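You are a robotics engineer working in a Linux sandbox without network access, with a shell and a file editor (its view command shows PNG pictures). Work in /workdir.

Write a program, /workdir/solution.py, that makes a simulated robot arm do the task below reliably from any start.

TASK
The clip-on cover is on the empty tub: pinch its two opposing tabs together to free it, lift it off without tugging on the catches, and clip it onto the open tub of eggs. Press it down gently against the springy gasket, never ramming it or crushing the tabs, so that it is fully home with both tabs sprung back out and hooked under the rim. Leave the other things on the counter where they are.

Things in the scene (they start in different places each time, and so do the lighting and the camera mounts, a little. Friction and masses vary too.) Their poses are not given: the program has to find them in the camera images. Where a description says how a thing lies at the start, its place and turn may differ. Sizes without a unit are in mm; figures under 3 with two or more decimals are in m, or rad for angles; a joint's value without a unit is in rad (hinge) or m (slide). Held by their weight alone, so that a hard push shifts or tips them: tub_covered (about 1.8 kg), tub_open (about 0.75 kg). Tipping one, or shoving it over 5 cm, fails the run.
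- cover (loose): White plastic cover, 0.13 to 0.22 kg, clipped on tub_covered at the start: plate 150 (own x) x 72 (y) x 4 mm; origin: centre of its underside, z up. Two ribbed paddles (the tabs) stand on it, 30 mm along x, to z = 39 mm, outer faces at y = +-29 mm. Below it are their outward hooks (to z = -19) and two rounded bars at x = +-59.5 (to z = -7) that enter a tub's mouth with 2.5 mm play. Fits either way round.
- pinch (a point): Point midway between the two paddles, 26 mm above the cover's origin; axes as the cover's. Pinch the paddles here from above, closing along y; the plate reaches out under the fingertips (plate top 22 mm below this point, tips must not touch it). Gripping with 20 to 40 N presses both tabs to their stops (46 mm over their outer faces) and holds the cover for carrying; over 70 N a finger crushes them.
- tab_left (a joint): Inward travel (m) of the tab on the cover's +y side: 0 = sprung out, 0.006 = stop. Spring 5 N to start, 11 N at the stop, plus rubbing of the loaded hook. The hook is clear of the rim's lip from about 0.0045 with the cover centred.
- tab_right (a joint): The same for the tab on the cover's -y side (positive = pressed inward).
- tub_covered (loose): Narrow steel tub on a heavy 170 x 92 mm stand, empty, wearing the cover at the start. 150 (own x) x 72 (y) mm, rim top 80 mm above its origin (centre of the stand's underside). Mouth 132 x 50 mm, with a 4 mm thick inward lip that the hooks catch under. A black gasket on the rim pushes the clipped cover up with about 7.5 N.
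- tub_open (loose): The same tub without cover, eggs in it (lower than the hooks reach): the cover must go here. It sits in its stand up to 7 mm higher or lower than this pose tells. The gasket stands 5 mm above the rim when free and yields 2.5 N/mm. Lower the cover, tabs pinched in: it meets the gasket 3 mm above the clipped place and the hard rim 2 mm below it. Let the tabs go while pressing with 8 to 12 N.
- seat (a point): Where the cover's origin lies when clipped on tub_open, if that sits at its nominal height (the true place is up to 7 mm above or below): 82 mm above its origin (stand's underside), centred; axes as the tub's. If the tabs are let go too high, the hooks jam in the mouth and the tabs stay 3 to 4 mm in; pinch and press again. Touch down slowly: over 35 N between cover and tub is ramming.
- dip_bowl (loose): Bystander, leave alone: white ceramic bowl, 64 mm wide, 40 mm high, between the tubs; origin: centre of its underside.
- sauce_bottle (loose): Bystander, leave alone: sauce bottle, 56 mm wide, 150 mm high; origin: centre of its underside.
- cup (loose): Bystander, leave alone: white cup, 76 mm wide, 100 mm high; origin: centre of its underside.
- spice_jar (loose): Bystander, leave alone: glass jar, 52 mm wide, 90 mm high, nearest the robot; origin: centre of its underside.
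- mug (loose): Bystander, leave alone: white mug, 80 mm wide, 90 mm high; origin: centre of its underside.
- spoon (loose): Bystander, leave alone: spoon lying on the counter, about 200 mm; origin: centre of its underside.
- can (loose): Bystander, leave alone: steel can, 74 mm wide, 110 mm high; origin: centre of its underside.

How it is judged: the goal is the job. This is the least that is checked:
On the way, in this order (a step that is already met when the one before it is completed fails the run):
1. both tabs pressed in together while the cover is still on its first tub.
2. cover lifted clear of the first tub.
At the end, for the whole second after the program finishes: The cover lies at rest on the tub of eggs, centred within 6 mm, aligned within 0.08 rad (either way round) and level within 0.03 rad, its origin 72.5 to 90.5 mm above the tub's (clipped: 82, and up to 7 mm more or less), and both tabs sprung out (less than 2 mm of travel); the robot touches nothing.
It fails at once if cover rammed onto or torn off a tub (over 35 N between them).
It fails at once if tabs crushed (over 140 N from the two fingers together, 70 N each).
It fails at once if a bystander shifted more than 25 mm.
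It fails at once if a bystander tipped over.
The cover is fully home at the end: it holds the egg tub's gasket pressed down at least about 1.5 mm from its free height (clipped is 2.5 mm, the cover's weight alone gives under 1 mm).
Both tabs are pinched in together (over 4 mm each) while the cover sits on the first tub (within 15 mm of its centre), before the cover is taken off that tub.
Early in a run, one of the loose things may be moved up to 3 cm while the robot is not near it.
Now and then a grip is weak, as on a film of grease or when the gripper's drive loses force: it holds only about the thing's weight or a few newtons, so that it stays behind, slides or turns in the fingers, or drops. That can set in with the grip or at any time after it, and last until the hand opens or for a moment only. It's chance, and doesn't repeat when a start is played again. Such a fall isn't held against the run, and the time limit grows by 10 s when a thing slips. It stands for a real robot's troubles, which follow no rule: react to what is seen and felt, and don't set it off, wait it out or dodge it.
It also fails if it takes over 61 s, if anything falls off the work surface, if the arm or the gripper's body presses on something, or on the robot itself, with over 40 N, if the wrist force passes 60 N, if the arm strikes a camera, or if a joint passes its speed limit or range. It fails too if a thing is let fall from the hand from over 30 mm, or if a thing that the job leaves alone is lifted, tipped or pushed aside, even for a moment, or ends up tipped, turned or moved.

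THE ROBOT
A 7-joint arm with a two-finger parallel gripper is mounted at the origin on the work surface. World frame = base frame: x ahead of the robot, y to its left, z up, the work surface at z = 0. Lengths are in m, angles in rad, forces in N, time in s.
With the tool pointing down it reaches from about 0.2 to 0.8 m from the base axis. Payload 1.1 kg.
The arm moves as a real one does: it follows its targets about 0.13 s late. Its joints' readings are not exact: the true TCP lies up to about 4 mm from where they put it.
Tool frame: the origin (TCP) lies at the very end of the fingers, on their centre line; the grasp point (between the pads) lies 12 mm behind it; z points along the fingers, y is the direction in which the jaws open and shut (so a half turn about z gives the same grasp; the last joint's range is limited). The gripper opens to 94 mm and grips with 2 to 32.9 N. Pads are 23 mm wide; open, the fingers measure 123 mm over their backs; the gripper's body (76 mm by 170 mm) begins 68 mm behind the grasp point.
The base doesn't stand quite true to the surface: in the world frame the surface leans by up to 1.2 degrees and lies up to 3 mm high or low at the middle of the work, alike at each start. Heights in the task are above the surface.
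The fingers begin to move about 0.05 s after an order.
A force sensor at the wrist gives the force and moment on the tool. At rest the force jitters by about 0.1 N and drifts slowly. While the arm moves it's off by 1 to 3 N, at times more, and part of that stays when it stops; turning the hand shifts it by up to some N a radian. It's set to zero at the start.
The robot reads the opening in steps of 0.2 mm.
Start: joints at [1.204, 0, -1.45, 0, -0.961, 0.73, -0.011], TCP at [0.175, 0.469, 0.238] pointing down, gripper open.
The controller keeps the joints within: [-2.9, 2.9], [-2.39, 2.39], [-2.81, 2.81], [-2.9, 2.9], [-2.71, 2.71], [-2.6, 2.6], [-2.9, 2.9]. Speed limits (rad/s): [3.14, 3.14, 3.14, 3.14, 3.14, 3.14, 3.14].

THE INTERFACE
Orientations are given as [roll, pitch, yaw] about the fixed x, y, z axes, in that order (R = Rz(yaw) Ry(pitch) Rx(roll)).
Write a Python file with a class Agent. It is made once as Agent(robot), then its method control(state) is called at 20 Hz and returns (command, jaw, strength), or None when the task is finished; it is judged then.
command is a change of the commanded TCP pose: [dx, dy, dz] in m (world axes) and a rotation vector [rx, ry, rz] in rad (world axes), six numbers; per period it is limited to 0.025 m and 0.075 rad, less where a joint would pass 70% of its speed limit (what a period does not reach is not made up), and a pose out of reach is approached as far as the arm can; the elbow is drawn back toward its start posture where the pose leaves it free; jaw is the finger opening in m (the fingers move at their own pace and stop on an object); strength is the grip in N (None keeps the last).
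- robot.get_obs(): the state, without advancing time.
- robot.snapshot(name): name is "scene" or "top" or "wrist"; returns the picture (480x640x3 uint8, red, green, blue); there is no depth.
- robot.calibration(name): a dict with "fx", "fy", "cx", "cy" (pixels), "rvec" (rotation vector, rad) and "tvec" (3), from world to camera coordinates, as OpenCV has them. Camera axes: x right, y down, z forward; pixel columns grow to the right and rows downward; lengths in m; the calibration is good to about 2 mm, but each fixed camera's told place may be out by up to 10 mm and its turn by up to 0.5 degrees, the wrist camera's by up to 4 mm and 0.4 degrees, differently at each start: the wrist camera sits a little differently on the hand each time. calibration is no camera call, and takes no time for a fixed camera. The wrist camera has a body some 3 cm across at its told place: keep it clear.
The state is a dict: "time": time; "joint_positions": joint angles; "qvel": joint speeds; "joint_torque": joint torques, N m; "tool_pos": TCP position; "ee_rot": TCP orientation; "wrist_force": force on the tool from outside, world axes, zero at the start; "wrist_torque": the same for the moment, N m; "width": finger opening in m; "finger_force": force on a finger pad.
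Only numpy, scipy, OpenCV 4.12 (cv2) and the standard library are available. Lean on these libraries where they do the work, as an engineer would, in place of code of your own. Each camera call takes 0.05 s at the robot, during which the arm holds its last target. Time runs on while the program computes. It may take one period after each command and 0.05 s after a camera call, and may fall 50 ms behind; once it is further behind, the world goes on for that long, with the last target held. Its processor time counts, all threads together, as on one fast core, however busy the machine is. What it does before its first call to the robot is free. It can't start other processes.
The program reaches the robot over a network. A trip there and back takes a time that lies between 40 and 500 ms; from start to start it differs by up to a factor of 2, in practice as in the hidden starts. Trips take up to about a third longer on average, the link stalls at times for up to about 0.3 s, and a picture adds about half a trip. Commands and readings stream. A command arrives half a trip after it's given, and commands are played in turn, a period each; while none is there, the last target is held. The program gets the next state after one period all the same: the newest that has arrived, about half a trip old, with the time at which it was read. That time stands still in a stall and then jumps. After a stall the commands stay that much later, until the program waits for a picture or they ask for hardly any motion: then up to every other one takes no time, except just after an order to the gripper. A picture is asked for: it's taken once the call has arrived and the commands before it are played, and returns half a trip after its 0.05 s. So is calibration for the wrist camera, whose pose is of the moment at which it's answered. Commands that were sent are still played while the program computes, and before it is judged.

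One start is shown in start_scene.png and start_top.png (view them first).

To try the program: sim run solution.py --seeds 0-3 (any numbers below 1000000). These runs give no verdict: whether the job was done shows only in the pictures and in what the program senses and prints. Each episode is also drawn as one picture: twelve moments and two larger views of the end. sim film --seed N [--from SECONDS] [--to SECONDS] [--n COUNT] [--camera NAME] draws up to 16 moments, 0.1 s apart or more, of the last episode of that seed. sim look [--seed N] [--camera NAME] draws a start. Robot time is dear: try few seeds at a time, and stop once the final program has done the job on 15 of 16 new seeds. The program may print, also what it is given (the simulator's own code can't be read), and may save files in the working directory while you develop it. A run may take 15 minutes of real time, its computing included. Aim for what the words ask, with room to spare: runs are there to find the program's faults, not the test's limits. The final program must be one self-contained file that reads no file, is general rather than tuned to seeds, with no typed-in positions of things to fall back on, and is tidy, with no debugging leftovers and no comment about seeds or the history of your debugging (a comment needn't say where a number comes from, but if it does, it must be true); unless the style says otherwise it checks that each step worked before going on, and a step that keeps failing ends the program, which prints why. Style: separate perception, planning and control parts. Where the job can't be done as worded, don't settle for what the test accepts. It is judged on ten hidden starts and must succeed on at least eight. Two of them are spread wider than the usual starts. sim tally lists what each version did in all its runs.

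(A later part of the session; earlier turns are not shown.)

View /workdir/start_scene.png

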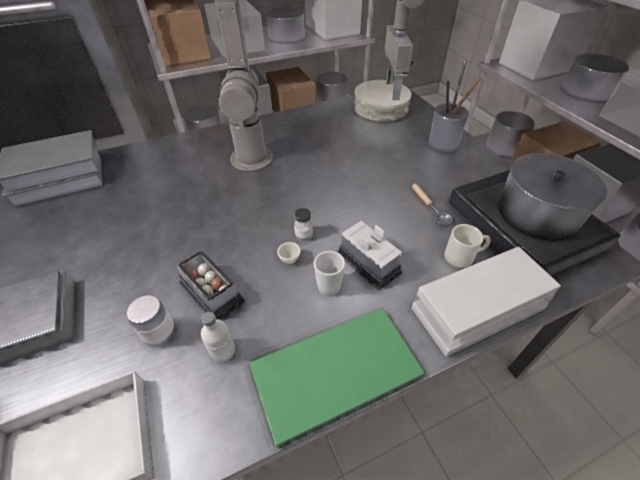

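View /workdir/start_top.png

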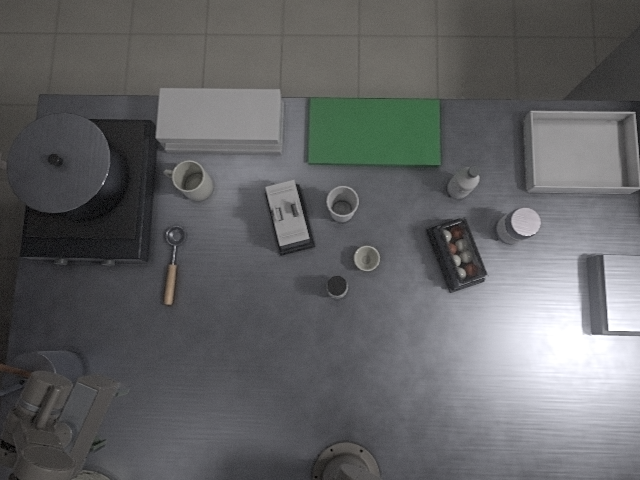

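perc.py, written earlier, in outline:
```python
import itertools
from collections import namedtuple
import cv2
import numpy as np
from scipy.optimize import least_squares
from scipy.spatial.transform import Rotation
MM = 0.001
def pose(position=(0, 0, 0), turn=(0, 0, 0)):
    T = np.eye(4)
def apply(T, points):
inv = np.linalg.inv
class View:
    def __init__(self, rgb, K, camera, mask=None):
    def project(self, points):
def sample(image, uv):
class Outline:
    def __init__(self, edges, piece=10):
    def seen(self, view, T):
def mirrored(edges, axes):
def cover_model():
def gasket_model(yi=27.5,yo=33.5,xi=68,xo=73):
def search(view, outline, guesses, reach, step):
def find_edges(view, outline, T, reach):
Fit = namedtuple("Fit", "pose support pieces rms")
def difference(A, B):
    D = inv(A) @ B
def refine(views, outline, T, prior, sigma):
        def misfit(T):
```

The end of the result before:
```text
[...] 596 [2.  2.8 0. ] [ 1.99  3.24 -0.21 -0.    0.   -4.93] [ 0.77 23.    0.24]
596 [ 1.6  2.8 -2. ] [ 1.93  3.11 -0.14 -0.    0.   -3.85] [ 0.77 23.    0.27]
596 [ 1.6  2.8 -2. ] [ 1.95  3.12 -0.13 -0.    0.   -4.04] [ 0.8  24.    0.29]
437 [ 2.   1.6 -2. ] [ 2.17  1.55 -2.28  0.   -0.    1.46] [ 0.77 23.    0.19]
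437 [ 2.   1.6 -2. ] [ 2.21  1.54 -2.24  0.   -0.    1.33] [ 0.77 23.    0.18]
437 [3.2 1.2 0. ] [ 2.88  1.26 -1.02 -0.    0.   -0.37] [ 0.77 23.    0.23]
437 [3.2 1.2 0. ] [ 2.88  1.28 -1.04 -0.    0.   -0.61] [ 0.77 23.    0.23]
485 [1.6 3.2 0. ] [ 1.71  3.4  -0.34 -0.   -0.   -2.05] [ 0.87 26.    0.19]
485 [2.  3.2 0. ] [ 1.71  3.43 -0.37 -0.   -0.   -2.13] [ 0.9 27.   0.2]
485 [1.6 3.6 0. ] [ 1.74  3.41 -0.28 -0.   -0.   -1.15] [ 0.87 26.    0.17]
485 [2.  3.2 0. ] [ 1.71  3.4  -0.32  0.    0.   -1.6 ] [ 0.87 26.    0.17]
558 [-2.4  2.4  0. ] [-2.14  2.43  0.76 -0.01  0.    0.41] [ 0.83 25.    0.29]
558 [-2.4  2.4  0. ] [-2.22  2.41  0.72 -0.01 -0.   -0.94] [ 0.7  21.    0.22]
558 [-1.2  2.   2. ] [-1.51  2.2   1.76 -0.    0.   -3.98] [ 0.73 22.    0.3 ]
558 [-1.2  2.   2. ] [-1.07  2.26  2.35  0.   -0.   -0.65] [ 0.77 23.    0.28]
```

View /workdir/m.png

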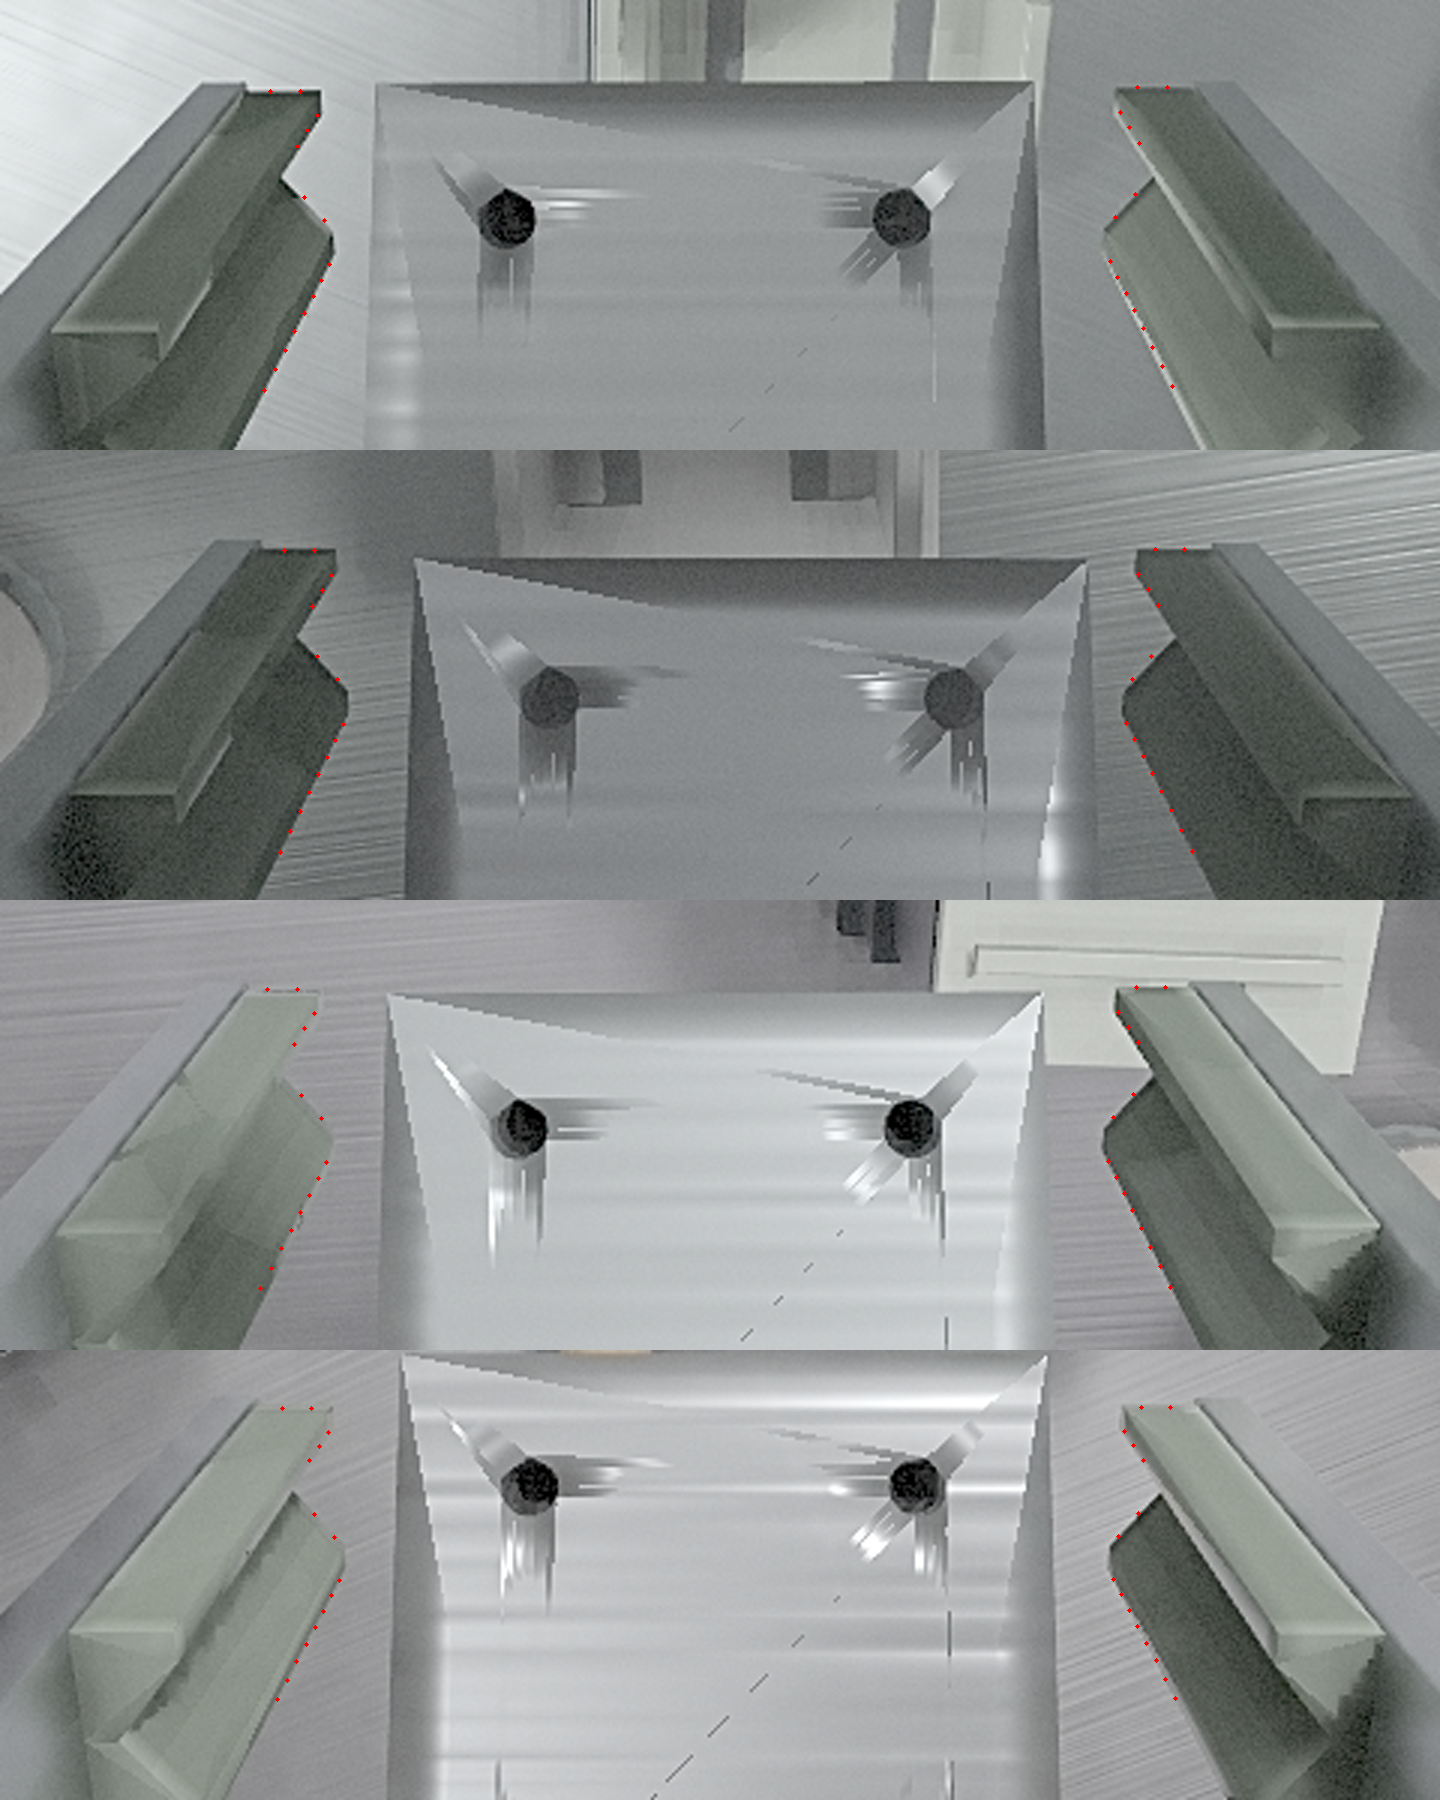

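```bash
cd /workdir; cat > t5.py <<'E'
import pickle
from perc import *
np.set_printoptions(precision=2,suppress=True,linewidth=200)
def pads(w,a=10.5,b=2.6,g0=2,g1=8,off=0):
    h=w/2+off
    return Outline(mirrored([((-a,h+1,0),(-a,h+8,0),(-1,0,0),0,0),
      ((a,h,-2),(a,h,-30),(0,-1,0),0,0),
      ((-a+b,h,-1),(-a+b,h,-11),(0,-1,0),0,0),
      ((g0,h+4.6,0),(g1,h+.3,0),(0,-1,0),0,0)],[1]),3.5)
D=[]
for f in (596,437,485,558):
    l,s=pickle.load(open(f'd/p2_{f}.pkl','rb')); vs=[]
    for n,im,c,o in s[1:]:
        K=np.array([[c['fx'],0,c['cx']],[0,c['fy'],c['cy']],[0,0,1]])
        tool=pose(o['tool_pos'],Rotation.from_euler('xyz',o['ee_rot']).as_rotvec())
        vs.append(View(im,K,inv(tool)@inv(pose(c['tvec'],c['rvec']))))
    D.append([vs,search(vs[0],pads(94),[pose([0,0,z]) for z in np.arange(-.004,.0041,.002)],.006,.0004)])
sig=np.array([.003,.003,.003,1e-4,1e-4,.004])
def ev(p):
    F=[refine(vs,pads(94,*p),T,np.eye(4),sig) for vs,T in D]
    return np.mean([f.support*f.rms**2+(1-f.support)*.49 for f in F]),F
p=np.array([10.5,2.6,2,8,0]); best=ev(p)[0]
for it in range(2):
  for k in range(5):
    for d in (.3,-.3,.15,-.15):
      q=p.copy();q[k]+=d; e=ev(q)[0]
      if e<best: best,p=e,q
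  print(p,best)
for f in ev(p)[1]: print(difference(np.eye(4),f.pose)*1000,np.array(f[1:]))
for vs,T in D:
  for v in vs: print(difference(np.eye(4),refine([v],pads(94,*p),T,np.eye(4),sig).pose)*1000)
E
OMP_NUM_THREADS=1 python3 t5.py
```

```text
[10.5   2.6   2.3   8.15 -0.15] 0.10324110239505438
[10.5   2.6   2.3   7.85 -0.45] 0.09268383324127569
[ 0.99  3.07 -2.22 -0.02  0.01 -4.15] [  0.93 111.     0.25]
[ 2.    1.16 -2.94  0.01 -0.01  2.46] [  1.   120.     0.16]
[ 1.58  3.16 -1.09 -0.01 -0.   -5.58] [  0.92 110.     0.16]
[-2.81  2.31 -0.15 -0.02 -0.    5.25] [ 0.76 91.    0.29]
[ 0.98  3.1  -2.25 -0.    0.   -4.1 ]
[ 0.96  3.07 -2.32 -0.    0.   -4.12]
[ 1.55  3.31 -1.33 -0.01  0.   -2.23]
[ 1.55  3.29 -1.38 -0.01  0.   -2.22]
[ 1.33  1.61 -4.35 -0.   -0.   -0.15]
[ 1.36  1.59 -4.28 -0.   -0.    0.09]
[ 2.    1.17 -2.95  0.   -0.    2.41]
[ 2.    1.18 -2.95  0.   -0.    2.31]
[ 0.9   3.33 -1.85 -0.    0.   -0.1 ]
[ 1.57  3.08 -0.73 -0.01 -0.   -2.6 ]
[ 1.58  3.17 -1.09 -0.   -0.   -5.08]
[ 0.89  3.35 -1.87  0.    0.    0.  ]
[-3.    2.25 -0.26 -0.    0.    3.61]
[-2.95  2.48 -0.9  -0.01  0.   -2.48]
[-2.76  2.56 -0.66 -0.01 -0.    0.19]
[-2.7   2.53 -0.55 -0.   -0.    0.8 ]
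```

```bash
cd /workdir; cat > solution.py <<'E'
"""Move a clip-on cover from the empty tub onto the tub of eggs.

Perception  fits edge models of the cover, the gasket and the finger pads to the pictures.
Planning    turns the poses of things into poses and paths for the tool.
Control     plays paths, and makes the moves that are led by the wrist force.
Task        puts the steps in order, checks each, and recovers from a slip.

Poses are 4x4 matrices. The x axis of the cover and of a tub points away from the robot.
"""
import itertools
from collections import namedtuple

import cv2
import numpy as np
from numpy.linalg import inv, norm
from scipy.optimize import least_squares
from scipy.spatial.transform import Rotation

MM = 0.001
PERIOD = 0.05

SEAT_HEIGHT = 82 * MM       # a clipped cover's origin above the counter
GASKET_PROUD = 3 * MM       # the free gasket's top above a clipped cover's origin
PINCHED_WIDTH = 46 * MM     # over both tabs at their stops
SPRUNG_WIDTH = 58 * MM      # over both tabs sprung out
GRIP_FORCE = 30.0
PRESS_FORCE = 10.7          # on the gasket, the cover's weight included


class Failure(Exception):
    """The job cannot go on."""


class Setback(Exception):
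    """A step did not work; the hand is to let go and start again from the cover."""


def pose(position=(0, 0, 0), turn=(0, 0, 0)):
    T = np.eye(4)
    T[:3, :3] = cv2.Rodrigues(np.array(turn, float))[0]
    T[:3, 3] = position
    return T


def apply(T, points):
    return points @ T[:3, :3].T + T[:3, 3]


def rotvec(R):
    return Rotation.from_matrix(R).as_rotvec()


def difference(A, B):
    """B as seen from A: three shifts and a rotation vector."""
    D = inv(A) @ B
    return np.r_[D[:3, 3], rotvec(D[:3, :3])]


def levelled(T):
    return pose(T[:3, 3], (0, 0, np.arctan2(T[1, 0], T[0, 0])))


def tool_pose(state):
    return pose(state["tool_pos"], Rotation.from_euler("xyz", state["ee_rot"]).as_rotvec())


# The tool in the cover's frame at the pinch: tips 9 mm above the plate, fingers pointing down.
GRIP = pose((0, 0, 13 * MM), (0, np.pi, 0))


# ---------------------------------------------------------------------------------------------
# Perception
# ---------------------------------------------------------------------------------------------

Fit = namedtuple("Fit", "pose support count")


class View:
    """A picture with its camera's pose; mask marks the pixels that may be used."""

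    def __init__(self, rgb, lens, camera, mask=None):
        self.rgb, self.camera = rgb, camera
        self.P = lens @ inv(camera)[:3]
        self.grey = rgb.astype(np.float32).mean(axis=2)
        self.mask = np.ones(self.grey.shape, np.uint8) if mask is None else mask

    def project(self, points):
        q = points @ self.P[:, :3].T + self.P[:, 3]
        return q[..., :2] / q[..., 2:]


class Outline:
    """Straight edges of a thing, cut into short pieces.

    An edge is (start, end, outward, depth, dark), in mm: depth is the height of the wall
    below it, and dark tells that its inner side is known to be the darker one.
    """

    def __init__(self, edges, piece=8):
        rows = []
        for start, end, outward, depth, dark in edges:
            count = max(1, round(norm(end - start) / piece))
            step = (end - start) / count
            rows += [[*(start + (k + 0.5) * step) * MM, *step * MM, *outward, depth * MM, dark]
                     for k in range(count)]
        rows = np.array(rows)
        self.centre, self.along, self.outward = rows[:, :3], rows[:, 3:6], rows[:, 6:9]
        self.depth, self.dark = rows[:, 9], rows[:, 10:] > 0
        self.crosswise = self.outward[:, 0] != 0

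    def seen(self, view, T):
        """The pieces' silhouette points, with their pixels, extents and outward normals."""
        points = self.centre.copy()
        eye = apply(inv(T), view.camera[:3, 3])
        points[:, 2] -= self.depth * (np.sum((eye - points) * self.outward, axis=1) > 0)
        uv, ahead, outside = (view.project(apply(T, points + step))
                              for step in (0, self.along, MM * self.outward))
        along = ahead - uv
        normal = along[:, ::-1] * [1, -1] / norm(along, axis=1, keepdims=True)
        normal *= np.sign(np.sum(normal * (outside - uv), axis=1, keepdims=True))
        return points, uv, along, normal


def mirrored(axes, start, end, outward, depth=0, dark=False):
    """An edge together with its mirror images in the named axes."""
    signs = itertools.product(*[(1, -1) if axis in axes else (1,) for axis in "xyz"])
    return [(s * start, s * end, s * outward, depth, dark) for s in map(np.array, signs)]


# The plate's top and the dark slots in which the tabs slide.
COVER = Outline(mirrored("y", (-73, 36, 4), (73, 36, 4), (0, 1, 0), 4)
                + mirrored("x", (75, -34, 4), (75, 34, 4), (1, 0, 0), 4)
                + mirrored("y", (-14, 12, 4), (14, 12, 4), (0, -1, 0), dark=True))

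# The four strips of the free gasket, in the frame of a cover clipped on that tub.
GASKET = Outline(mirrored("y", (-67, 33.7, 3), (67, 33.7, 3), (0, 1, 0), 4, True)
                 + mirrored("y", (-65, 27.9, 3), (65, 27.9, 3), (0, -1, 0), 4, True)
                 + mirrored("x", (73, -26, 3), (73, 26, 3), (1, 0, 0), 4, True)
                 + mirrored("x", (68, -25, 3), (68, 25, 3), (-1, 0, 0), 4, True))


def pad_outline(width):
    """The grooved finger pads in the tool's frame."""
    y = width / MM / 2 - 0.3
    return Outline(mirrored("y", (-10.5, y + 1, 0), (-10.5, y + 8, 0), (-1, 0, 0))
                   + mirrored("y", (10.5, y, -2), (10.5, y, -30), (0, -1, 0))
                   + mirrored("y", (-7.9, y, -1), (-7.9, y, -11), (0, -1, 0))
                   + mirrored("y", (2.3, y + 4.6, 0), (8, y + 0.3, 0), (0, -1, 0)), piece=3.5)


def sample(image, uv):
    uv = np.asarray(uv, np.float32)
    return cv2.remap(image, uv[..., 0], uv[..., 1], cv2.INTER_LINEAR)


def variants(T, heights=(0,), yaws=(0,), pitches=(0,), rolls=(0,)):
    return [T @ pose((0, 0, z), (0, 0, yaw)) @ pose(turn=(roll, pitch, 0))
            for z, yaw, pitch, roll in itertools.product(heights, yaws, pitches, rolls)]


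def search(view, outline, guesses, reach, step, keep=3):
    """Slide each guess within its own plane; return the poses that best meet the picture's edges."""
    level = cv2.GaussianBlur(np.log(view.grey + 10), (0, 0), 1.2)
    slope = np.dstack([cv2.Sobel(level, -1, 1, 0), cv2.Sobel(level, -1, 0, 1)])
    slope *= view.mask[..., None] / 8
    ticks = np.arange(-reach, reach + step / 2, step)
    shifts = np.array([(x, y, 0) for x in ticks for y in ticks])
    results = []
    for T in guesses:
        points, _, _, normal = outline.seen(view, T)
        base = (apply(T, points) @ view.P[:, :3].T + view.P[:, 3]).astype(np.float32)
        moved = (shifts @ (view.P[:, :3] @ T[:3, :3]).T).astype(np.float32)
        u, v, w = (base[:, None, k] + moved[None, :, k] for k in range(3))
        g = cv2.remap(slope, u / w, v / w, cv2.INTER_LINEAR)
        normal = normal.astype(np.float32)
        g = g[..., 0] * normal[:, :1] + g[..., 1] * normal[:, 1:]
        g = np.where(outline.dark, np.maximum(g, 0), np.abs(g))
        score = (g / (g + 0.04)).sum(axis=0)
        results.append((score.max(), T @ pose(shifts[score.argmax()])))
    return [T for _, T in sorted(results, key=lambda result: -result[0])[:keep]]


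def find_edges(view, outline, T, reach):
    """Look across each piece for its edge, to a fraction of a pixel."""
    points, uv, along, normal = outline.seen(view, T)
    across = np.arange(-reach - 1, reach + 1.01, 0.25)
    grid = (uv[:, None, None] + np.linspace(-0.45, 0.45, 9)[:, None, None] * along[:, None, None]
            + across[:, None] * normal[:, None, None]).reshape(len(uv), -1, 2)
    visible = sample(view.mask, grid).all(axis=1)
    profile = sample(view.grey, grid).reshape(len(uv), 9, -1).mean(axis=1)
    slope = cv2.GaussianBlur(np.gradient(profile, 0.25, axis=1), (9, 1), 2)
    slope = np.where(outline.dark, slope, np.abs(slope))
    left, mid, right, across = slope[:, :-2], slope[:, 1:-1], slope[:, 2:], across[1:-1]
    peak = (mid > left) & (mid >= right) & (mid > 1.5) & (np.abs(across) <= reach)
    merit = peak * np.sqrt(np.abs(mid)) * np.exp(-(across / reach) ** 2)
    found = visible & peak.any(axis=1)
    at = np.flatnonzero(found), merit.argmax(axis=1)[found]
    offset = across[at[1]] + 0.125 * (left[at] - right[at]) / (left[at] - 2 * mid[at] + right[at])
    return points[found], uv[found] + offset[:, None] * normal[found], normal[found], found, visible


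def refine(view, outline, T, prior, sigma):
    """Fit the pose to the edges near T. sigma: how far (mm, mrad) it may be from the prior.

    The support is the share of the visible pieces that met an edge, taken for the lengthwise
    or the crosswise ones, whichever is less.
    """
    def nudged(x):
        return T @ pose(x[:3] * MM, x[3:] * 0.01)

    def misfit(trial):
        return np.sum((view.project(apply(trial, points)) - uv) * normal, axis=1)

    def cost(x):
        trial = nudged(x)
        r = misfit(trial) / (0.2 * reach)
        return np.r_[np.sign(r) * np.sqrt(np.log1p(r * r)), difference(prior, trial) / MM / sigma]

    for reach in (4, 2.5, 1.5):
        points, uv, normal, found, visible = find_edges(view, outline, T, reach)
        T = nudged(least_squares(cost, np.zeros(6), max_nfev=12, ftol=1e-4).x)
    found[found] = np.abs(misfit(T)) < 0.8
    support = min(found[group].sum() / max(3, visible[group].sum())
                  for group in (outline.crosswise, ~outline.crosswise))
    return Fit(T, support, found.sum())


def locate(view, outline, guesses, reach, step, sigma, prior=None):
    """The best fit near the guesses; without a prior, each start is its own."""
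    fits = [refine(view, outline, T, T if prior is None else prior, np.array(sigma))
            for T in search(view, outline, guesses, reach, step)]
    return max(fits, key=lambda fit: fit.count * (0.5 + fit.support))


class Overview:
    """Finds the cover and the egg tub, to a centimetre or two, in the top camera's picture."""

    CELL, SIZE, CENTRE = 2.5 * MM, 400, np.array([0.45, 0.0])

    def __init__(self, view):
        self.view = view
        rgb = view.rgb.astype(np.float32)
        redness = (rgb[..., 0] - rgb[..., 1:].max(axis=2)) / (rgb[..., 0] + 15)
        self.layers = np.dstack([np.log(view.grey + 10), np.clip(5 * (redness - 0.1), 0, 1)])

    def _patches(self, image, x, y, length, width):
        """Means over a patch at (x, y) mm from each cell, and over its mirror image."""
        cells = MM / self.CELL
        mean = cv2.blur(image, (round(length * cells) | 1, round(width * cells) | 1))
        shift = np.array([round(y * cells), round(x * cells)])
        return np.array([np.roll(mean, sign * shift, (0, 1)) for sign in (1, -1)])

    def _scores(self, level, red):
        def soft(g):
            return np.abs(g) / (np.abs(g) + 0.08)

        patches = self._patches
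        gx, gy = cv2.Sobel(level, -1, 1, 0, scale=0.25), cv2.Sobel(level, -1, 0, 1, scale=0.25)
        outline = (patches(soft(cv2.blur(gy, (7, 1))), 0, 36, 140, 0)
                   + patches(soft(cv2.blur(gx, (1, 7))), 75, 0, 0, 60)).mean(axis=0) / 2

        rough = soft(np.hypot(gx, gy))
        tabs = 0.3 * patches(rough, 0, 0, 30, 55)[0] - patches(rough, 47, 0, 40, 55).mean(axis=0)
        beside = (patches(level, 0, 42, 140, 5).min(axis=0) + patches(level, 81, 0, 5, 60).min(axis=0)) / 2
        white = np.clip(patches(level, 47, 0, 40, 55).min(axis=0) - beside, -1, 0.6)

        ring = (patches(level, 0, 32, 140, 5) + patches(level, 71, 0, 5, 60)).mean(axis=0) / 2
        black = np.clip(patches(level, 0, 0, 220, 150)[0] - ring, -1, 0.6)
        eggs = np.sqrt(np.clip(patches(red, 30, 0, 60, 45).min(axis=0) / 0.1, 0, 1))
        return outline + tabs + 0.5 * white, outline + 0.5 * black + eggs

    def find(self, height):
        """(score, pose) of the cover and of the egg tub, both taken to lie at that height."""
        best = [(-np.inf, None), (-np.inf, None)]
        half, border = self.SIZE * self.CELL / 2, 35
        for yaw in np.radians(np.arange(-90, 90, 5)):
            frame = pose((*self.CENTRE, height), (0, 0, yaw))
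            grid = np.array([[self.CELL, 0, -half], [0, self.CELL, -half], [0, 0, 3 * MM], [0, 0, 1]])
            flat = cv2.warpPerspective(self.layers, self.view.P @ frame @ grid, (self.SIZE, self.SIZE),
                                       flags=cv2.INTER_LINEAR | cv2.WARP_INVERSE_MAP,
                                       borderMode=cv2.BORDER_REPLICATE)
            for k, scores in enumerate(self._scores(*cv2.split(flat))):
                _, score, _, cell = cv2.minMaxLoc(scores[border:-border, border:-border])
                if score > best[k][0]:
                    x, y = (np.array(cell) + border) * self.CELL - half
                    T = frame @ pose((x, y, 0))
                    best[k] = score, T if T[:2, 0] @ T[:2, 3] > -0.1 else T @ pose(turn=(0, 0, np.pi))
        return best


class Eyes:
    """The cameras. Wrist pictures are taken with the arm at rest; a failed fit gives None."""

    GRIPPER_ROW = 285       # below this row the wrist camera sees the gripper

    def __init__(self, robot):
        self.robot = robot
        self.top_lens, self.top_camera = self._calibration("top")
        self.lens, camera = self._calibration("wrist")
        self.mount = inv(tool_pose(robot.get_obs())) @ camera
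        self.rgb = self.tool = self.width = None

    def _calibration(self, name):
        c = self.robot.calibration(name)
        lens = np.array([[c["fx"], 0, c["cx"]], [0, c["fy"], c["cy"]], [0, 0, 1]])
        return lens, inv(pose(c["tvec"], c["rvec"]))

    def overview(self):
        return Overview(View(self.robot.snapshot("top"), self.top_lens, self.top_camera))

    def shoot(self):
        self.rgb = self.robot.snapshot("wrist")
        state = self.robot.get_obs()
        self.tool, self.width = tool_pose(state), state["width"]

    def _view(self, held=None):
        mask = np.zeros(self.rgb.shape[:2], np.uint8)
        mask[2:self.GRIPPER_ROW, 2:-2] = 1
        view = View(self.rgb, self.lens, self.tool @ self.mount, mask)
        if held is not None:
            corners = np.array([[76, 37, 4], [76, -37, 4], [-40, -37, 4], [-40, 37, 4]]) * MM
            cv2.fillConvexPoly(mask, view.project(apply(self.tool @ held, corners)).round().astype(np.int32), 0)
        return view

    @staticmethod
    def _accept(fit, support, count):
        return fit.pose if fit.support >= support and fit.count >= count else None

    def correct_mount(self):
        """Correct the camera's place on the hand by where it sees the finger pads."""
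        fit = locate(View(self.rgb, self.lens, self.mount), pad_outline(self.width),
                     variants(np.eye(4), np.arange(-4, 5, 2) * MM), 6 * MM, 0.4 * MM,
                     (3, 3, 2, 0.1, 0.1, 1), np.eye(4))
        if fit.count >= 16:
            self.mount = inv(fit.pose) @ self.mount
        return fit.count >= 16

    def tub_from_afar(self, guess, held=None):
        guesses = variants(guess, np.array([-9, 0, 9]) * MM, np.arange(-0.15, 0.16, 0.03))
        fit = locate(self._view(held), GASKET, guesses, 48 * MM, 1.6 * MM, (20, 20, 10, 8, 15, 100))
        return self._accept(fit, 0.5, 45)

    def tub_from_near(self, guess, held):
        fit = locate(self._view(held), GASKET, variants(guess, np.array([-3, 0, 3]) * MM), 4 * MM, 0.5 * MM,
                     (5, 5, 2, 1, 1, 3), guess)
        return self._accept(fit, 0.6, 14)

    def cover_from_afar(self, guess, fallen):
        if fallen:
            guesses = variants(guess, np.arange(-75, 31, 15) * MM, np.arange(-0.18, 0.19, 0.06), (-0.24, 0, 0.24))
            fit = locate(self._view(), COVER, guesses, 48 * MM, 2 * MM, (20, 20, 20, 150, 150, 100))
        else:
            guesses = variants(guess, np.array([-7, 0, 7]) * MM, np.arange(-0.15, 0.16, 0.03))
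            fit = locate(self._view(), COVER, guesses, 48 * MM, 1.6 * MM, (20, 20, 10, 8, 15, 100))
        return self._accept(fit, 0.45, 32)

    def cover_from_near(self, guess):
        fit = locate(self._view(), COVER, variants(guess, np.array([-3, 0, 3]) * MM), 6 * MM, 0.6 * MM,
                     (5, 5, 3, 5, 10, 20), guess)
        return self._accept(fit, 0.55, 16)

    def cover_in_hand(self, held):
        """The cover's pose in the tool's frame. It can only have slid or turned between the pads."""
        view, sigma = self._view(), np.array([10, 1, 10, 3, 150, 10])
        fit = refine(view, COVER, self.tool @ held, self.tool @ held, sigma)
        if fit.support < 0.75 or fit.count < 18:
            guesses = [T for pitch in np.arange(-0.6, 0.61, 0.06) for T in variants(
                self.tool @ inv(GRIP) @ pose((0, 0, 26 * MM), (0, pitch, 0)), np.arange(-50, -19, 4) * MM)]
            fit = locate(view, COVER, guesses, 9 * MM, 1 * MM, sigma)
        found = self._accept(fit, 0.55, 14)
        return None if found is None else inv(self.tool) @ found


# ---------------------------------------------------------------------------------------------
# Planning
# ---------------------------------------------------------------------------------------------

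CARRY_HEIGHT = 0.178        # of the cover's origin: its hooks clear the tallest bystander


def survey_pose(thing):
    """The wrist camera sees all of a cover or a tub, with room for error."""
    return levelled(thing) @ pose((-46 * MM, 0, 180 * MM)) @ GRIP


def hover_pose(cover):
    """The fingertips are clear above the tabs."""
    return cover @ pose((0, 0, 40 * MM)) @ GRIP


def peek_pose(seat, held):
    """The tub's far end shows beyond the end of the held cover."""
    return seat @ pose((-32 * MM, 0, 48 * MM)) @ inv(held)


def side_pose(seat, held):
    """The whole tub shows beside the held cover, which is on the side of the counter's middle."""
    return seat @ pose((-45 * MM, -np.sign(seat[1, 3]) * 105 * MM, 140 * MM)) @ inv(held)


def at_least(T, height):
    raised = T.copy()
    raised[2, 3] = max(T[2, 3], height)
    return raised


def route(start, goal):
    """Waypoints that cross the counter above the bystanders."""
    if norm(goal[:2, 3] - start[:2, 3]) < 60 * MM:
        return [goal]
    height = CARRY_HEIGHT + GRIP[2, 3]
    return [at_least(start, height), at_least(goal, height), goal]


def trajectory(start, waypoints, speed, turn_rate=0.9, overlap=0.2):
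    """One pose per period along smooth legs, each of which begins as the one before fades out."""
    legs, begin, end = [], 0.0, 0.0
    for A, B in zip([start] + waypoints, waypoints):
        shift, turn = B[:3, 3] - A[:3, 3], rotvec(B[:3, :3] @ A[:3, :3].T)
        if norm(shift) > 1e-6 or norm(turn) > 1e-6:
            duration = max(1.5 * norm(shift) / speed, 1.5 * norm(turn) / turn_rate, np.sqrt(3 * norm(shift)), 0.15)
            legs.append((begin, duration, shift, turn))
            end = max(end, begin + duration)
            begin += max(duration - overlap, 0.6 * duration)
    for t in np.arange(PERIOD, end + PERIOD, PERIOD):
        T = start.copy()
        for begin, duration, shift, turn in legs:
            u = np.clip((t - begin) / duration, 0, 1)
            part = pose(*(u * u * (3 - 2 * u) * np.array([shift, turn])))
            T[:3, :3], T[:3, 3] = part[:3, :3] @ T[:3, :3], T[:3, 3] + part[:3, 3]
        yield T


# ---------------------------------------------------------------------------------------------
# Control: the methods that move the arm are generators of one command per period
# ---------------------------------------------------------------------------------------------

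class Arm:
    OPEN, CLEAR, SHUT = 94 * MM, 72 * MM, 36 * MM

    def __init__(self, robot):
        self.robot = robot
        self.update(robot.get_obs())
        self.target = self.tool.copy()
        self.jaw = self.OPEN
        self.zero = np.zeros(6)

    def update(self, state):
        self.state, self.tool = state, tool_pose(state)
        self.time, self.width = state["time"], state["width"]

    def wrench(self, frame):
        """Force and moment on the tool since the last tare, in the axes of frame."""
        w = np.r_[self.state["wrist_force"], self.state["wrist_torque"]] - self.zero
        return w[:3] @ frame[:3, :3], w[3:] @ frame[:3, :3]

    @property
    def pinching(self):
        return abs(self.width - PINCHED_WIDTH) < 1.5 * MM

    @property
    def empty(self):
        return self.width < PINCHED_WIDTH - 3 * MM

    def command(self, goal=None):
        """Take the target as far toward goal as one period allows."""
        step = np.zeros(6)
        if goal is not None:
            step = np.r_[goal[:3, 3] - self.target[:3, 3], rotvec(goal[:3, :3] @ self.target[:3, :3].T)]
            step /= max(1, norm(step[:3]) / 0.024, norm(step[3:]) / 0.07)
            self.target = pose(self.target[:3, 3] + step[:3], rotvec(pose(turn=step[3:])[:3, :3] @ self.target[:3, :3]))
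        return step, self.jaw, GRIP_FORCE

    def wait(self, duration):
        for _ in range(round(duration / PERIOD)):
            yield self.command()

    def catch_up(self):
        """Return once all commands are played: the wrist calibration is answered only then."""
        self.robot.calibration("wrist")
        self.update(self.robot.get_obs())

    def settle(self, rate=0.012):
        self.catch_up()
        since = calm = self.time
        while self.time < since + 1.5 and (self.time < calm + 0.09 or self.time < since + 0.14):
            yield self.command()
            if np.abs(self.state["qvel"]).max() > rate:
                calm = self.time

    def tare(self):
        readings = []
        for _ in range(3):
            yield self.command()
            readings.append(np.r_[self.state["wrist_force"], self.state["wrist_torque"]])
        self.zero = np.mean(readings, axis=0)

    def glide(self, waypoints, speed=0.42):
        for T in trajectory(self.target, waypoints, speed):
            yield self.command(T)

    def go(self, goal, tolerance=3 * MM):
        """Travel to goal, and make up for what the readings show to be missing."""
        yield from self.glide(route(self.target, goal))
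        for _ in range(3):
            yield from self.settle()
            error = difference(goal, self.tool)
            if max(norm(error[:3]), 0.08 * norm(error[3:])) < tolerance:
                return
            self.target = self.tool.copy()
            yield from self.glide([goal])
        yield from self.settle()
        if norm(difference(goal, self.tool)[:3]) > 5 * MM + tolerance:
            raise Failure("the arm does not reach its goal")

    def creep(self, axis, distance, speed, stop):
        """Move along axis until stop() holds; tell whether it did.

        The target never leads the readings by much, so that neither lag nor a stalled link
        can build up a hard push.
        """
        start, read, done = self.target.copy(), self.tool[:3, 3], 0.0
        for _ in range(round((3 * distance / speed + 2) / PERIOD)):
            reached = (self.tool[:3, 3] - read) @ axis
            if stop():
                yield self.command(pose(reached * axis) @ start)
                return True
            if reached > distance - 1.5 * MM and done == distance:
                break
            done = max(done, min(done + speed * PERIOD, reached + 0.3 * speed, distance))
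            yield self.command(pose(done * axis) @ start)
        return False

    def pinch(self):
        """Close on the tabs, giving way sideways so that both are pressed alike."""
        self.jaw = self.SHUT
        since = steady = self.time
        while self.time < since + 2.5:
            side = self.wrench(self.tool)[0][1]
            excess = side - np.clip(side, -1.5, 1.5)
            yield self.command(self.target @ pose((0, np.clip(0.4 * MM * excess, -3 * MM, 3 * MM) * PERIOD, 0)))
            if not self.pinching or abs(side) > 3:
                steady = self.time
            if self.empty or self.time > steady + 0.2:
                break
        return self.pinching

    def press(self, seat, held):
        """Press the cover level into the gasket; tell whether the force was reached and held."""
        since = steady = self.time
        while self.time < since + 5 and self.pinching:
            force, moment = self.wrench(seat)
            height = difference(seat, self.tool @ held)[2]
            if height < -6 * MM:
                break
            if abs(force[2] - PRESS_FORCE) > 0.8:
                steady = self.time
            elif self.time > steady + 0.15:
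                return True
            sideways = force[:2] - np.clip(force[:2], -2, 2)
            velocity = np.r_[0.3 * MM * sideways, 0.9 * MM * (force[2] - PRESS_FORCE)]
            step = np.clip(velocity, -8 * MM, 8 * MM) * PERIOD
            if (self.tool[:3, 3] - self.target[:3, 3]) @ seat[:3, 2] > 5 * MM:
                step[2] = max(step[2], 0)
            yield self.command(pose(seat[:3, :3] @ step) @ self.target)
        return False

    def let_go(self):
        """Open slowly enough for the tabs to follow the fingers, then wide."""
        for self.jaw in np.arange(self.width, SPRUNG_WIDTH + 2 * MM, 1 * MM):
            yield self.command()
        self.jaw = self.CLEAR
        since = self.time
        while self.width < self.CLEAR - 3 * MM:
            if self.time > since + 2:
                raise Failure("the fingers do not open")
            yield self.command()


# ---------------------------------------------------------------------------------------------
# Task
# ---------------------------------------------------------------------------------------------

class Task:
    def __init__(self, robot):
        self.arm, self.eyes = Arm(robot), Eyes(robot)
        self.home = self.arm.target.copy()
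        self.cover = None       # where the cover was last seen lying
        self.seat = None        # where it is to lie
        self.held = None        # its pose in the tool's frame
        self.mount_corrected = False

    def report(self, text):
        print(f"{self.arm.time:5.1f} s  {text}")

    def look(self, goal, tolerance=3 * MM):
        yield from self.arm.go(goal, tolerance)
        self.eyes.shoot()

    def survey(self, guess, measure, name):
        """Measure a thing from high above; look again if it was not seen, or seen off centre."""
        for attempt in range(3):
            yield from self.look(survey_pose(guess))
            if not self.mount_corrected:
                self.mount_corrected = self.eyes.correct_mount()
            found = measure(guess)
            if found is None:
                guess = guess @ pose(((-1) ** attempt * (attempt + 1) * 20 * MM, 0, 0))
            elif attempt == 2 or norm(difference(guess, found)[:2]) < 22 * MM:
                return found
            else:
                guess = found
        raise Failure(f"the {name} is not seen by the wrist camera")

    def find_things(self):
        (_, cover), (_, seat) = self.eyes.overview().find(SEAT_HEIGHT)
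        self.seat = yield from self.survey(seat, self.eyes.tub_from_afar, "egg tub")
        self.cover = yield from self.survey(cover, lambda T: self.eyes.cover_from_afar(T, False), "cover")

    def run(self):
        arm, eyes = self.arm, self.eyes
        yield from self.find_things()
        arm.jaw = arm.CLEAR
        yield from self.look(hover_pose(self.cover))
        self.cover = eyes.cover_from_near(self.cover)
        yield from arm.go(hover_pose(self.cover), 0.5 * MM)
        yield from arm.tare()
        up = self.cover[:3, 2]
        yield from arm.creep(-up, 40 * MM, 60 * MM, lambda: arm.wrench(self.cover)[0][2] > 5)
        yield from arm.settle()
        yield from arm.tare()
        self.report('pinch')
        ok = yield from arm.pinch()
        self.held = inv(arm.tool) @ self.cover
        self.report(f'pinched {ok}')
        tug = yield from arm.creep(up, 30 * MM, 20 * MM, lambda: arm.wrench(self.cover)[0][2] < -7)
        self.report(f'lifted {tug}')
        yield from arm.settle()
        eyes.shoot()
        self.held = eyes.cover_in_hand(self.held)
        yield from self.look(peek_pose(self.seat, self.held))
        self.held = eyes.cover_in_hand(self.held)
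        seat = eyes.tub_from_near(self.seat, self.held)
        if seat is None:
            yield from self.look(side_pose(self.seat, self.held))
            self.seat = eyes.tub_from_afar(self.seat, self.held)
            yield from self.look(peek_pose(self.seat, self.held))
            seat = eyes.tub_from_near(self.seat, self.held)
        self.seat = seat
        yield from arm.go(seat @ pose((0, 0, 25 * MM)) @ inv(self.held), 0.3 * MM)
        yield from arm.tare()
        self.report('lower')
        hit = yield from arm.creep(-seat[:3, 2], 21 * MM, 12 * MM, lambda: arm.wrench(seat)[0][2] > 3)
        self.report(f'press {hit}')
        ok = yield from arm.press(seat, self.held)
        self.report(f'pressed {ok}')
        yield from arm.let_go()
        yield from self.look(hover_pose(seat))
        eyes.cover_from_near(seat)
        yield from self.look(survey_pose(seat))
        eyes.cover_from_afar(seat, False)


class Agent:
    def __init__(self, robot):
        self.task = Task(robot)
        self.steps = self.task.run()

    def control(self, state):
        self.task.arm.update(state)
        try:
            return next(self.steps, None)
        except Failure as failure:
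            self.task.report(f"stopped: {failure}")
            return None
E
cat > devtail.py <<'E'

import pickle, traceback, os
np.set_printoptions(precision=1,suppress=True,linewidth=220)
LOG=dict(states=[],shots=[],fits=[],notes=[])
def _show(T): return np.r_[T[:3,3],Rotation.from_matrix(T[:3,:3]).as_euler('ZYX')[::-1]]*1000
_last=[None]
_acc=Eyes._accept
def _acc2(fit,*a): _last[0]=fit; return _acc(fit,*a)
Eyes._accept=staticmethod(_acc2)
def _wrap(n):
    f=getattr(Eyes,n)
    def g(self,*a):
        m=self.mount.copy(); _last[0]=None; r=f(self,*a); fit=_last[0]
        LOG['fits'].append((n,len(LOG['shots'])-1,a,m,r))
        if n=='correct_mount': print('   mount',r,difference(np.eye(4),m@inv(self.mount))*1000)
        elif fit is None: print('  ',n,r)
        else: print('  ',n,'OK' if r is not None else 'FAIL',_show(GRIP@inv(self.tool)@fit.pose if n=='cover_in_hand' else fit.pose),'%.2f'%fit.support,fit.count)
        return r
    setattr(Eyes,n,g)
for _n in [k for k in vars(Eyes) if k.startswith(('tub_','cover_','correct','tab'))]: _wrap(_n)
_sh=Eyes.shoot
def _sh2(self): _sh(self); LOG['shots'].append((self.rgb,self.tool,self.width,self.lens))
Eyes.shoot=_sh2
_ov=Eyes.overview
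def _ov2(self):
    o=_ov(self); LOG.setdefault('tops',[]).append((o.view.rgb,self.top_lens,self.top_camera)); return o
Eyes.overview=_ov2
_rep=Task.report
def _rep2(self,t): LOG['notes'].append((self.arm.time,t)); _rep(self,t)
Task.report=_rep2
_Agent=Agent
class Agent(_Agent):
    def control(self,state):
        try: r=super().control(state)
        except Exception: print(traceback.format_exc()); r=None
        r=SABOTAGE(self,state,r) if r is not None and 'SABOTAGE' in globals() else r
        t=self.task
        LOG['states'].append(dict(state,target=t.arm.target.copy(),jaw=t.arm.jaw,zero=t.arm.zero,seat=t.seat,held=t.held))
        if r is None:
            name='d/r_%d.pkl'%(len(os.listdir('d'))*100000+int(LOG['tops'][0][0].sum())%100000); print('log',name); pickle.dump(LOG,open(name,'wb'))
        return r
E
cat > go.sh <<'E'
cat solution.py devtail.py $2 > dev.py; sim run dev.py --seeds $1
E
cat > tr.py <<'E'
import sys,pickle
from solution import *
np.set_printoptions(precision=2,suppress=True,linewidth=220,sign=' ',floatmode='fixed')
L=pickle.load(open(sys.argv[1],'rb')); a,b=map(float,sys.argv[2:4]); k=int(sys.argv[4]) if len(sys.argv)>4 else 1
for s in L['states'][::k]:
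  if a<=s['time']<=b:
    T=tool_pose(s); F=T@inv(GRIP); w=np.r_[s['wrist_force'],s['wrist_torque']]-s['zero']
    d=difference(s['seat'],T@s['held'])[:3]*1000 if s['held'] is not None else np.zeros(3)
    print('%.2f z %.2f'%(s['time'],T[2,3]*1000),'lead',difference(F,s['target']@inv(GRIP))*1000,'seat',d,'F',w[:3]@F[:3,:3],'M',w[3:]@F[:3,:3],'w %.1f/%.0f ff %.1f'%(s['width']*1000,s['jaw']*1000,s['finger_force']))
E
sh go.sh 1,25
```

```text
seed 1: ran (26.46 s, 1.24 s of it while the program computed)
  peaks (forces smoothed over 0.04 s; joint_speed as a share of its limit): {'wrist_N': 8.66, 'joint_speed': 0.42}
  printed:
       mount True [ 1.2  3.  -2.  -0.   0.  -1.1]
       tub_from_afar OK [627.6 147.6  90.2  -2.7  -3.5 -86.9] 0.97 74
       tub_from_afar OK [626.8 147.4  89.2  -2.2 -19.3 -86.5] 1.00 90
       cover_from_afar OK [ 597.5 -204.7   85.6    2.5    5.4  398.7] 1.00 60
       cover_from_near OK [ 598.3 -204.    85.5    2.9    4.1  401.7] 0.88 25
     10.1 s  pinch
     10.6 s  pinched True
     12.7 s  lifted False
       cover_in_hand OK [  0.   -0.   -1.6   0.9 -16.6   0.1] 1.00 22
       cover_in_hand OK [-0.4  0.1  0.2  0.9  9.  -5.1] 0.92 19
       tub_from_near OK [626.5 147.8  87.9  -2.3 -19.2 -84.9] 1.00 22
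     17.9 s  lower
     19.9 s  press False
     21.7 s  pressed True
       cover_from_near OK [626.5 149.1  86.1  -2.1 -12.9 -80.3] 0.75 27
       cover_from_afar OK [626.  148.7  86.6  -3.5  -9.2 -80.8] 0.88 57
    log d/r_663820.pkl
seed 25: ran (31.27 s, 1.23 s of it while the program computed)
  peaks (forces smoothed over 0.04 s; joint_speed as a share of its limit): {'wrist_N': 9.18, 'joint_speed': 0.42}
  printed:
       mount True [ 1.1  3.4 -1.4 -0.  -0.  -0.5]
       tub_from_afar OK [ 490.6 -322.2   94.3    1.1  -12.3  253.4] 1.00 90
       cover_from_afar OK [ 588.    88.3   83.6   -2.4   -0.6 -123.4] 1.00 60
       cover_from_near OK [ 587.3   88.3   83.8   -2.5    0.9 -122.7] 1.00 26
     11.0 s  pinch
     11.5 s  pinched True
     14.5 s  lifted False
       cover_in_hand OK [ 0.2 -0.7  0.8  0.5  2.9  1.1] 1.00 22
       cover_in_hand OK [ 0.1 -0.6  0.6  0.5 -1.1 -1.3] 1.00 22
       tub_from_near FAIL [ 492.2 -327.1   95.7    1.1  -12.3  254.1] 0.50 12
       tub_from_afar OK [ 506.4 -334.7   93.7  -17.    -2.   255.3] 1.00 90
       tub_from_near OK [ 506.5 -334.9   93.9  -17.    -2.   254.5] 1.00 21
     22.8 s  lower
     24.6 s  press False
     26.7 s  pressed True
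       cover_from_near OK [ 507.  -335.2   92.   -17.2    5.1  251.9] 1.00 30
       cover_from_afar OK [ 504.6 -335.6   91.8  -15.6   -0.7  249.3] 1.00 60
    log d/r_749523.pkl
seed 1 drawn, picture: /workdir/pics/film_7_1.png
seed 25 drawn, picture: /workdir/pics/film_7_25.png
2 run
```

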